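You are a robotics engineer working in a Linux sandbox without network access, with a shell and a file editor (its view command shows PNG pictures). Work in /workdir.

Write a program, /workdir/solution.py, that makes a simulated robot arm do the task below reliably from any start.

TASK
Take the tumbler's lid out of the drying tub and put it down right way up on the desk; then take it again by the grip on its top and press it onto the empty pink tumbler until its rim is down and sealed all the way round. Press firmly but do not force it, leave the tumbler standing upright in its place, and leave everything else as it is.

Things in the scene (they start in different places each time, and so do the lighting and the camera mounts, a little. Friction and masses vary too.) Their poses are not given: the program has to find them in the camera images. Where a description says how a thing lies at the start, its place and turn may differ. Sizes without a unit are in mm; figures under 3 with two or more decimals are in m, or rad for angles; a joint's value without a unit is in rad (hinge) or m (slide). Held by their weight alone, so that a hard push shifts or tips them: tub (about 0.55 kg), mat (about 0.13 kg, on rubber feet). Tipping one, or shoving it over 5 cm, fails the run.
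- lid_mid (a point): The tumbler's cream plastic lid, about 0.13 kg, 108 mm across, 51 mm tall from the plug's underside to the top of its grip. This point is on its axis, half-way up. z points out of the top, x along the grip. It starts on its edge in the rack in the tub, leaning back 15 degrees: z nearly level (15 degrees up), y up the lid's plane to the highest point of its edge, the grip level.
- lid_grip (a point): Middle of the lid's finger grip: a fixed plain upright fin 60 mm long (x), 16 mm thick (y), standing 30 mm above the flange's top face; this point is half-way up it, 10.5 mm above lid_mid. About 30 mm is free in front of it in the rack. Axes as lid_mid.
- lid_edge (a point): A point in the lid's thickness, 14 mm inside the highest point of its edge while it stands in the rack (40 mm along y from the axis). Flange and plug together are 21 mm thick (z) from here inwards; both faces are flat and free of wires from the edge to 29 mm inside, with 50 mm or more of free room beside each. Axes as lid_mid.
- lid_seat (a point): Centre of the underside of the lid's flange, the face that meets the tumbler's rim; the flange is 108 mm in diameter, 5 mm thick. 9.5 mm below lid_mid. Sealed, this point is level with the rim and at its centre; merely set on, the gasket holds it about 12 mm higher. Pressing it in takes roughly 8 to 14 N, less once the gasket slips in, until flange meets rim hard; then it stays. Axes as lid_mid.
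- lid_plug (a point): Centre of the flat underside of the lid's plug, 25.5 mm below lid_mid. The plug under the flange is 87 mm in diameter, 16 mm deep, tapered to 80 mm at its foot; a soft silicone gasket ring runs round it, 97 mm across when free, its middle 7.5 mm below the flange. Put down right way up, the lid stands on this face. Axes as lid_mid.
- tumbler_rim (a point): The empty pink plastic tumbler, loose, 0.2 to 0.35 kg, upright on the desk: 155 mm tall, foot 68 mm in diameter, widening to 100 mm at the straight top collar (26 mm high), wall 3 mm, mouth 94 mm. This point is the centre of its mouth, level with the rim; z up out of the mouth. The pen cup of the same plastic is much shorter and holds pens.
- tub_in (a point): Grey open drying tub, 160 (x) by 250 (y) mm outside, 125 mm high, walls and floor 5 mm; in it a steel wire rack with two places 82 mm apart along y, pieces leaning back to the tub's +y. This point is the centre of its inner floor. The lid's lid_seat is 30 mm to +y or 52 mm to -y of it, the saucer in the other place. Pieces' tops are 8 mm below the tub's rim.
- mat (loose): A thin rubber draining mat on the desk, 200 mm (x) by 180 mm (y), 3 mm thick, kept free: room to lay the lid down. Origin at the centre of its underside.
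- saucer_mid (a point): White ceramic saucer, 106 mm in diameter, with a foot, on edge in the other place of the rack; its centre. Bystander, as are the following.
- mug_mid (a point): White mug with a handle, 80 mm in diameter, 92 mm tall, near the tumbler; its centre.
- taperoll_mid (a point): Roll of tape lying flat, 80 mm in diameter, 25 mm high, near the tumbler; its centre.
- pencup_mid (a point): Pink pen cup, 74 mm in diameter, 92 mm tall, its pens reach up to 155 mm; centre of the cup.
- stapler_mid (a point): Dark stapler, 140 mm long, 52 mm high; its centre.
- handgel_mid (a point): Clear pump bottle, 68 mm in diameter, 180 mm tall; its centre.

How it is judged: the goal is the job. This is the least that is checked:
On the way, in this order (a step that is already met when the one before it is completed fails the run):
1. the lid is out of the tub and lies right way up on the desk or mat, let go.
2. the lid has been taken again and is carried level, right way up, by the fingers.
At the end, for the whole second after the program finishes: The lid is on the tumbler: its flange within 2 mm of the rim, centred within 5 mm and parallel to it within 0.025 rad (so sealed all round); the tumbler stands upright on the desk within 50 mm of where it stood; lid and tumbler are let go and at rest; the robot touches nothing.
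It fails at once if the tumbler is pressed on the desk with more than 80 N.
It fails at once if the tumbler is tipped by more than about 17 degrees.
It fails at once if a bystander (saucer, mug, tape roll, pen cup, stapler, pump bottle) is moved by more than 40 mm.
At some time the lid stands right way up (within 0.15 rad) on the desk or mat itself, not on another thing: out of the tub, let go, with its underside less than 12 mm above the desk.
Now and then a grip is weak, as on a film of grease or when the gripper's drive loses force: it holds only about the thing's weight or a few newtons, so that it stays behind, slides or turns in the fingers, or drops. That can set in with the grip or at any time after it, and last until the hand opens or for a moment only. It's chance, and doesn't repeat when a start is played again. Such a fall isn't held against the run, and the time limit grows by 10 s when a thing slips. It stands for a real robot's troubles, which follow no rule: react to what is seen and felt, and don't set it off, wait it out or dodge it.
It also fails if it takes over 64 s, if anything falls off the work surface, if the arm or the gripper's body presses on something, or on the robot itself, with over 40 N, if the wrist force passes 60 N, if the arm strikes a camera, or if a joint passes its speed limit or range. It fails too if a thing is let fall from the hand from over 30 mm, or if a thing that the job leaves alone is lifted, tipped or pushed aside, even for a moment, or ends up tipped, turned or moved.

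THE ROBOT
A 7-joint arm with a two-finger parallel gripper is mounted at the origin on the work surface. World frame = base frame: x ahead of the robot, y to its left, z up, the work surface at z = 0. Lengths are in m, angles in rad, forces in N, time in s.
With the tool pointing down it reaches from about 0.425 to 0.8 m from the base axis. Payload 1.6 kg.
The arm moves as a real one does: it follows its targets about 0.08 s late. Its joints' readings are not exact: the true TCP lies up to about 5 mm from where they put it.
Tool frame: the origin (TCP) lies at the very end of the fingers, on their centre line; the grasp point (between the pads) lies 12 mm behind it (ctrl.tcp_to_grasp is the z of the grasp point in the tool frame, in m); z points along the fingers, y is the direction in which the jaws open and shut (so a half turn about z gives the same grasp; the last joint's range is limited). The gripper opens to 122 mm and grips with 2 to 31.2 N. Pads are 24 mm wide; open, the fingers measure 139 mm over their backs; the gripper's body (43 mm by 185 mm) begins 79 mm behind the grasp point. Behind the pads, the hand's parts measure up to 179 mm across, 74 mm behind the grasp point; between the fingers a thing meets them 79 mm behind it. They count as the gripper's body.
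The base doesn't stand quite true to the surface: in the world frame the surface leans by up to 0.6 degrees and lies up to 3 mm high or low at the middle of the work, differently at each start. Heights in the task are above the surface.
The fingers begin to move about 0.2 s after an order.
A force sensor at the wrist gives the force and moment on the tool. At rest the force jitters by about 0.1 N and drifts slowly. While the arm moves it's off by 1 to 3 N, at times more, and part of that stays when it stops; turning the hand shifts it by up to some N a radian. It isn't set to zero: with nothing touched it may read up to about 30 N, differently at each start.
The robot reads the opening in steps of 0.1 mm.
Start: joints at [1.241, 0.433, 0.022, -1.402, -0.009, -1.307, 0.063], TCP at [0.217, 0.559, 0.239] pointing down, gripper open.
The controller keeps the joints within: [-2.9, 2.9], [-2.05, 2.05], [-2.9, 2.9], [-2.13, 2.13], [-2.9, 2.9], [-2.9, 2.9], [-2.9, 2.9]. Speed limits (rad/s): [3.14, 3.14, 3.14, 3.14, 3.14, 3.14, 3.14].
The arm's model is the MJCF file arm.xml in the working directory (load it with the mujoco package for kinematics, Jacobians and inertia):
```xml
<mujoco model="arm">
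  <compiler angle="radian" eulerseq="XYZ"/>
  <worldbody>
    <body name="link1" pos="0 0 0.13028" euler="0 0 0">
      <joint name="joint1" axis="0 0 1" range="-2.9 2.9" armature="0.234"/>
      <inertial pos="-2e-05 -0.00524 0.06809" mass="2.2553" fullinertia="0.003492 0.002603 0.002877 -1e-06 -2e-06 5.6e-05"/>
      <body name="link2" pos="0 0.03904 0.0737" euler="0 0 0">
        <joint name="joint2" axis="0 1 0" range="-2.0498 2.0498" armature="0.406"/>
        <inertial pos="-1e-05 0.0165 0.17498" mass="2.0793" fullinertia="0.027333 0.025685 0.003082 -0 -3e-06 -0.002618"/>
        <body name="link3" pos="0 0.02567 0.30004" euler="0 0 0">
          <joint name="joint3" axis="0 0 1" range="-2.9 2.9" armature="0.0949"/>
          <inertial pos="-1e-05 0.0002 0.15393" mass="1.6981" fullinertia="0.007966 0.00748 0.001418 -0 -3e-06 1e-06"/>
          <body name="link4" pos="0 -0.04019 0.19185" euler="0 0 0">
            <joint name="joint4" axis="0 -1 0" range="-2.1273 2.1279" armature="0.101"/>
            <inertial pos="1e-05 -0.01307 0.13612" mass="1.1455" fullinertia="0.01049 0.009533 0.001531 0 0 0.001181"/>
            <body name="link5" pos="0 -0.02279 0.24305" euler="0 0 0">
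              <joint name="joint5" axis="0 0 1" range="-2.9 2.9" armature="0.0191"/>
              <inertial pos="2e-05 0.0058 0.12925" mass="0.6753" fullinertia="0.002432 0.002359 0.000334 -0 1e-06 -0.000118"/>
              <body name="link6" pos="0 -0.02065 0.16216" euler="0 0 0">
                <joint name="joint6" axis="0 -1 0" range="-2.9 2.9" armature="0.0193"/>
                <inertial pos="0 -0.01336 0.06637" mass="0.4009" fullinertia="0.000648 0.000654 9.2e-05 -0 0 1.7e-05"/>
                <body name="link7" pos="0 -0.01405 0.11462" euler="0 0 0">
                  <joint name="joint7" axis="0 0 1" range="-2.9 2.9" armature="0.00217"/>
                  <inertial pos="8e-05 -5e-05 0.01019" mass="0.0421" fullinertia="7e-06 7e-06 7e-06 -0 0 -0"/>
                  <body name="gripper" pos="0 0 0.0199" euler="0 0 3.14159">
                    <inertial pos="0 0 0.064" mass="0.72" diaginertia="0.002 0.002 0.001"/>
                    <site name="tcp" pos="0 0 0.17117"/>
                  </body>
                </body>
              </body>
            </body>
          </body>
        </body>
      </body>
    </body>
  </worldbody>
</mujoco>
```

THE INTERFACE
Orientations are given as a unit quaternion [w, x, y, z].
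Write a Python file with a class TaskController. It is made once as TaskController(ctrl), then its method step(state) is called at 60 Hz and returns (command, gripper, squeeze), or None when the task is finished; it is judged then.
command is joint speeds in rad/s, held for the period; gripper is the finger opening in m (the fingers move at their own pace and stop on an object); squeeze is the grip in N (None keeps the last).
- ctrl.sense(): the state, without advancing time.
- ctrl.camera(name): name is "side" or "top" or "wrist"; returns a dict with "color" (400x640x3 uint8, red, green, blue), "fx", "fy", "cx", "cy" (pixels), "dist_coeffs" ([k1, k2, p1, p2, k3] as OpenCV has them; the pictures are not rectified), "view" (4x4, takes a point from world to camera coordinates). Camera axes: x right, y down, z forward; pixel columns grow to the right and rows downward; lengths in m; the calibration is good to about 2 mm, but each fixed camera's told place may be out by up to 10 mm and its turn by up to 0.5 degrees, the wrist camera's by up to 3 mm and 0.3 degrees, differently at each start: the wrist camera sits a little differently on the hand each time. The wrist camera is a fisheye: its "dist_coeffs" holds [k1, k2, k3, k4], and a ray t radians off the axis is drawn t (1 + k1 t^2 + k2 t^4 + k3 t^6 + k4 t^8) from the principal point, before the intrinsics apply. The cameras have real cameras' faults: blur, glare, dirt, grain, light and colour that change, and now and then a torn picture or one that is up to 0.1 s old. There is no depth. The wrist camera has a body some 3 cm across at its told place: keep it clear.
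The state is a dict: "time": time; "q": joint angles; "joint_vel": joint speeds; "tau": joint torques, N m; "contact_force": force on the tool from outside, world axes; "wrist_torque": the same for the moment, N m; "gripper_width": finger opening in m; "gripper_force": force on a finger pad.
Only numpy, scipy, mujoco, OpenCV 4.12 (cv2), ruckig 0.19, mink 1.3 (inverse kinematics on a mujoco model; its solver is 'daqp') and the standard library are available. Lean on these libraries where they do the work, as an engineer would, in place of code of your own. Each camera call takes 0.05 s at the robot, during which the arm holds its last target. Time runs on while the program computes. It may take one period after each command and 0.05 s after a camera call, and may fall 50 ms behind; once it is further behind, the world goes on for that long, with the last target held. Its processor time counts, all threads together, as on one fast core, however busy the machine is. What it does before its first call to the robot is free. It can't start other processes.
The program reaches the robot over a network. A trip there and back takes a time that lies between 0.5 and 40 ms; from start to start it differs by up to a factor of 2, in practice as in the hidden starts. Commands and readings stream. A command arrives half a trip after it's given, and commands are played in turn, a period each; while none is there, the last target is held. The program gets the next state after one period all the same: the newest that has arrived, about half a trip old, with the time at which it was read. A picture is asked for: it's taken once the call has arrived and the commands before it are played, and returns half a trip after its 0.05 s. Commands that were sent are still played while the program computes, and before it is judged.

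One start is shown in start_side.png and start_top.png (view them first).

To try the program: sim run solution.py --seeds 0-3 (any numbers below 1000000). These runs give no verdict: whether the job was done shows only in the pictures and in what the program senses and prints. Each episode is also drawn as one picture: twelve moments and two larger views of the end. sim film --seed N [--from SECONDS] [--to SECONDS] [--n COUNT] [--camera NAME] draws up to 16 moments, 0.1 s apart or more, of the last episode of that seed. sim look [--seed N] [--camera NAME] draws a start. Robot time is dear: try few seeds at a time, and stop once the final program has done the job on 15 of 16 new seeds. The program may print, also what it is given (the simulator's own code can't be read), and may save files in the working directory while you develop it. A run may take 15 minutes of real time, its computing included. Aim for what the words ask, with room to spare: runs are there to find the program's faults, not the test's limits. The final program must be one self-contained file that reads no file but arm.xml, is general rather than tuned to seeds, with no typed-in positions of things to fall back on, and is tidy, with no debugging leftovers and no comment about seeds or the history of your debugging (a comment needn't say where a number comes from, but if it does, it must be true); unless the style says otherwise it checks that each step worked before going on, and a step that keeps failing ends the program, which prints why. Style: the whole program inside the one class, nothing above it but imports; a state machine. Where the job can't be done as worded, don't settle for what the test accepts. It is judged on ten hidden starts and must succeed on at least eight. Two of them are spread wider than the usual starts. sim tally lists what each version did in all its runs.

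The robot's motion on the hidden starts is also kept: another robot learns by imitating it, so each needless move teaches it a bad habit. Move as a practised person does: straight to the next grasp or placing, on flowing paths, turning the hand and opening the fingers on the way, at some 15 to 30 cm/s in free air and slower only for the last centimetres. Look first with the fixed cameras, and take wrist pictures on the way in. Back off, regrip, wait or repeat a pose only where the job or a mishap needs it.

View /workdir/start_side.png

View /workdir/start_top.png

```bash
cd /workdir; ls -la; sim --help; sim run --help; sim look --help; sim film --help; nproc; python -V; pip list 2>/dev/null
```

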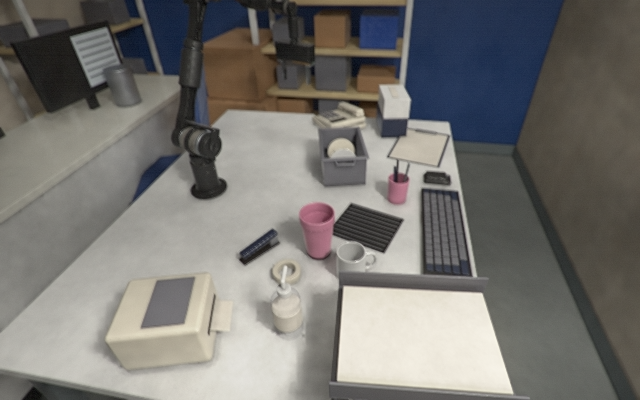

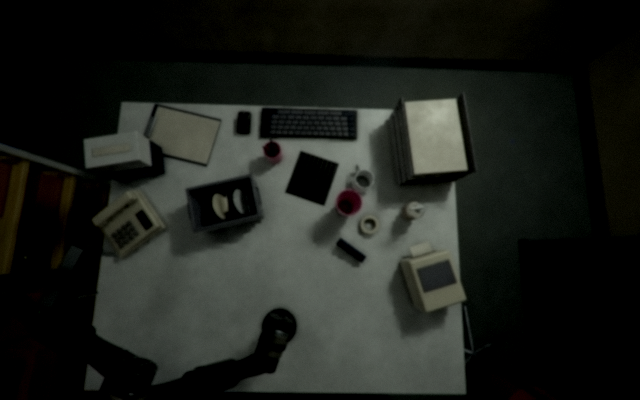

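```text
total 560
drwxr-xr-x  3 agent agent   4096 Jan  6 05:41 .
drwxr-xr-x 23 root  root    4096 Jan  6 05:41 ..
-rw-r--r--  1 agent agent   2393 Jan  1  1970 arm.xml
drwxr-xr-x  2 agent agent   4096 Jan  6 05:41 pics
-rw-r--r--  1 agent agent 313881 Jan  1  1970 start_side.png
-rw-r--r--  1 agent agent 237742 Jan  1  1970 start_top.png
usage: sim [-h] {run,look,film,tally} ...

positional arguments:
  {run,look,film,tally}

options:
  -h, --help            show this help message and exit
usage: sim run [-h] [--seeds SEEDS] [--film] program

positional arguments:
  program

options:
  -h, --help     show this help message and exit
  --seeds SEEDS
  --film
usage: sim look [-h] [--seed SEED] [--camera CAMERA]

options:
  -h, --help       show this help message and exit
  --seed SEED
  --camera CAMERA
usage: sim film [-h] [--seed SEED] [--from START] [--to STOP] [--n N]
                [--camera CAMERA]

options:
  -h, --help       show this help message and exit
  --seed SEED
  --from START
  --to STOP
  --n N
  --camera CAMERA
4
Python 3.13.15
```

```bash
cd /workdir; cat arm.xml | head -5; for s in 0 1; do for c in side top wrist; do sim look --seed $s --camera $c; done; done; ls -la pics . ; python -c "import matplotlib" ; python -c "import scipy,cv2,mujoco,mink,ruckig;print(scipy.__version__,mujoco.__version__)"
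```

```text
<mujoco model="arm">
  <compiler angle="radian" eulerseq="XYZ"/>
  <worldbody>
    <body name="link1" pos="0 0 0.13028" euler="0 0 0">
      <joint name="joint1" axis="0 0 1" range="-2.9 2.9" armature="0.234"/>
picture: /workdir/pics/look_1.png
picture: /workdir/pics/look_2.png
picture: /workdir/pics/look_3.png
picture: /workdir/pics/look_4.png
picture: /workdir/pics/look_5.png
picture: /workdir/pics/look_6.png
.:
total 560
drwxr-xr-x  3 agent agent   4096 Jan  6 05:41 .
drwxr-xr-x 23 root  root    4096 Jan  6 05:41 ..
-rw-r--r--  1 agent agent   2393 Jan  1  1970 arm.xml
drwxr-xr-x  2 agent agent   4096 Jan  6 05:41 pics
-rw-r--r--  1 agent agent 313881 Jan  1  1970 start_side.png
-rw-r--r--  1 agent agent 237742 Jan  1  1970 start_top.png

pics:
total 1848
drwxr-xr-x 2 agent agent   4096 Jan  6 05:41 .
drwxr-xr-x 3 agent agent   4096 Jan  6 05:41 ..
-rw-r--r-- 1 agent agent 309935 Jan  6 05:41 look_1.png
-rw-r--r-- 1 agent agent 331957 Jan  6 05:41 look_2.png
-rw-r--r-- 1 agent agent 336218 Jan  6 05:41 look_3.png
-rw-r--r-- 1 agent agent 305184 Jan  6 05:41 look_4.png
-rw-r--r-- 1 agent agent 292867 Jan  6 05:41 look_5.png
-rw-r--r-- 1 agent agent 291059 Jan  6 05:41 look_6.png
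1.16.1 3.10.0
Traceback (most recent call last):
  File "<string>", line 1, in <module>
    import matplotlib
ModuleNotFoundError: No module named 'matplotlib'
```

```bash
cd /workdir; python -c "
import cv2,numpy as np
I=[cv2.imread(f'pics/look_{i}.png') for i in range(1,7)]
print(I[0].shape)
cv2.imwrite('m.png',np.vstack([np.hstack(I[:3]),np.hstack(I[3:])]))"
```

View /workdir/m.png

```text
(400, 640, 3)
```

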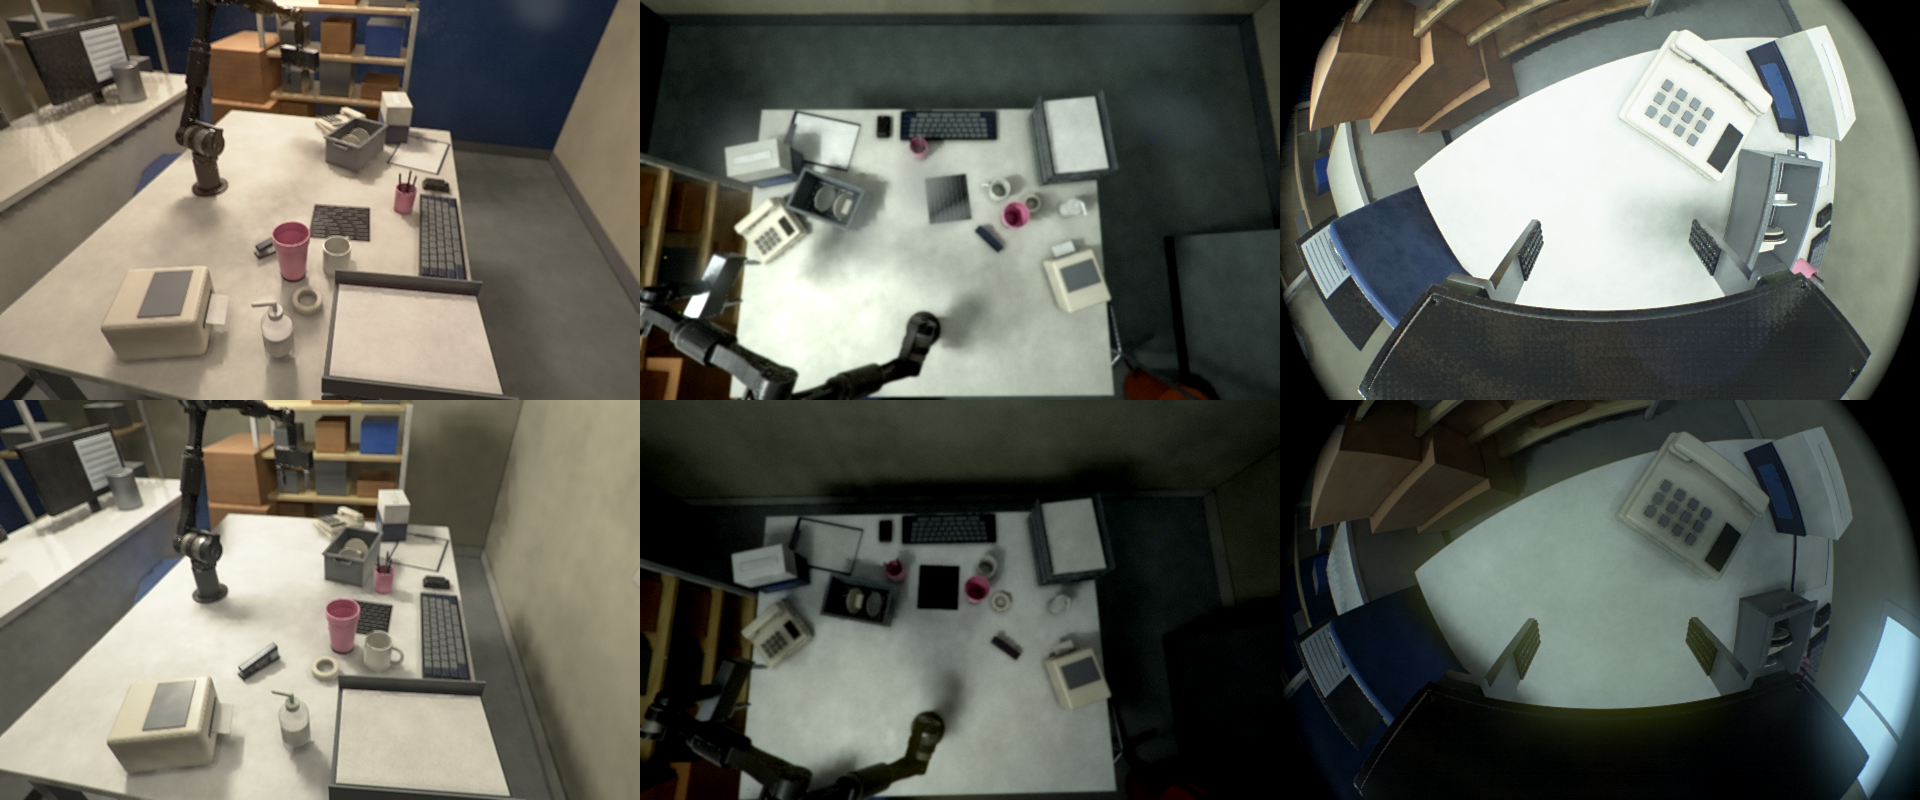

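```bash
cd /workdir; mkdir -p dev data; cat > dev/dump.py <<'E'
import pickle, time, os, numpy as np
class TaskController:
    def __init__(s, ctrl):
        s.c=ctrl
    def step(s, st):
        d={'state':st,'cams':{}}
        for n in ('top','side','wrist'):
            d['cams'][n]=[s.c.camera(n) for _ in range(2)]
        k=len([f for f in os.listdir('data') if f.startswith('st')])
        pickle.dump(d,open(f'data/st{k:02d}_{os.getpid()}.pkl','wb'))
        print(k,os.getpid(),s.c.sense()['time'],[a for a in dir(s.c) if a[0]!='_'],s.c.tcp_to_grasp)
        return None
E
time sim run dev/dump.py --seeds 0-11; ls data; sim tally
```

```text
seed 0: ran (1.6 s)
  peaks (forces smoothed over 0.04 s; joint_speed as a share of its limit): {'wrist_N': 1.05, 'joint_speed': 0.01}
  printed:
    1 1274 0.3 ['Unreachable', 'camera', 'sense', 'tcp_to_grasp'] -0.0115
seed 1: ran (1.61 s)
  peaks (forces smoothed over 0.04 s; joint_speed as a share of its limit): {'wrist_N': 1.19, 'joint_speed': 0.01}
  printed:
    0 1277 0.3083 ['Unreachable', 'camera', 'sense', 'tcp_to_grasp'] -0.0115
seed 2: ran (1.61 s)
  peaks (forces smoothed over 0.04 s; joint_speed as a share of its limit): {'wrist_N': 0.04, 'joint_speed': 0.0}
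  printed:
    3 1278 0.3083 ['Unreachable', 'camera', 'sense', 'tcp_to_grasp'] -0.0115
seed 3: ran (1.6 s)
  peaks (forces smoothed over 0.04 s; joint_speed as a share of its limit): {'wrist_N': 1.11, 'joint_speed': 0.01}
  printed:
    2 1282 0.3 ['Unreachable', 'camera', 'sense', 'tcp_to_grasp'] -0.0115
seed 4: ran (1.6 s)
  peaks (forces smoothed over 0.04 s; joint_speed as a share of its limit): {'wrist_N': 1.13, 'joint_speed': 0.01}
  printed:
    4 2550 0.3 ['Unreachable', 'camera', 'sense', 'tcp_to_grasp'] -0.0115
seed 5: ran (1.6 s)
  peaks (forces smoothed over 0.04 s; joint_speed as a share of its limit): {'wrist_N': 2.46, 'joint_speed': 0.02}
  printed:
    6 2553 0.3 ['Unreachable', 'camera', 'sense', 'tcp_to_grasp'] -0.0115
seed 6: ran (1.6 s)
  peaks (forces smoothed over 0.04 s; joint_speed as a share of its limit): {'wrist_N': 0.24, 'joint_speed': 0.0}
  printed:
    5 2556 0.3 ['Unreachable', 'camera', 'sense', 'tcp_to_grasp'] -0.0115
seed 7: ran (1.6 s)
  peaks (forces smoothed over 0.04 s; joint_speed as a share of its limit): {'wrist_N': 0.03, 'joint_speed': 0.0}
  printed:
    7 2559 0.3 ['Unreachable', 'camera', 'sense', 'tcp_to_grasp'] -0.0115
seed 8: ran (1.6 s)
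  peaks (forces smoothed over 0.04 s; joint_speed as a share of its limit): {'wrist_N': 1.22, 'joint_speed': 0.01}
  printed:
    8 3808 0.3 ['Unreachable', 'camera', 'sense', 'tcp_to_grasp'] -0.0115
seed 9: ran (1.61 s)
  peaks (forces smoothed over 0.04 s; joint_speed as a share of its limit): {'wrist_N': 1.09, 'joint_speed': 0.01}
  printed:
    9 3811 0.3083 ['Unreachable', 'camera', 'sense', 'tcp_to_grasp'] -0.0115
seed 10: ran (1.61 s)
  peaks (forces smoothed over 0.04 s; joint_speed as a share of its limit): {'wrist_N': 0.23, 'joint_speed': 0.0}
  printed:
    10 3814 0.3083 ['Unreachable', 'camera', 'sense', 'tcp_to_grasp'] -0.0115
seed 11: ran (1.61 s)
  peaks (forces smoothed over 0.04 s; joint_speed as a share of its limit): {'wrist_N': 1.16, 'joint_speed': 0.01}
  printed:
    11 3817 0.3083 ['Unreachable', 'camera', 'sense', 'tcp_to_grasp'] -0.0115
12 run
st00_1277.pkl
st01_1274.pkl
st02_1282.pkl
st03_1278.pkl
st04_2550.pkl
st05_2556.pkl
st06_2553.pkl
st07_2559.pkl
st08_3808.pkl
st09_3811.pkl
st10_3814.pkl
st11_3817.pkl
version 1, dev/dump.py: 12 runs, on seeds 0-11; peak wrist force 2 N, highest fall 0 mm, largest shift of a thing to be left alone 0 mm
The program as it stands hasn't run.

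real	0m20.312s
user	0m0.022s
sys	0m0.013s
```

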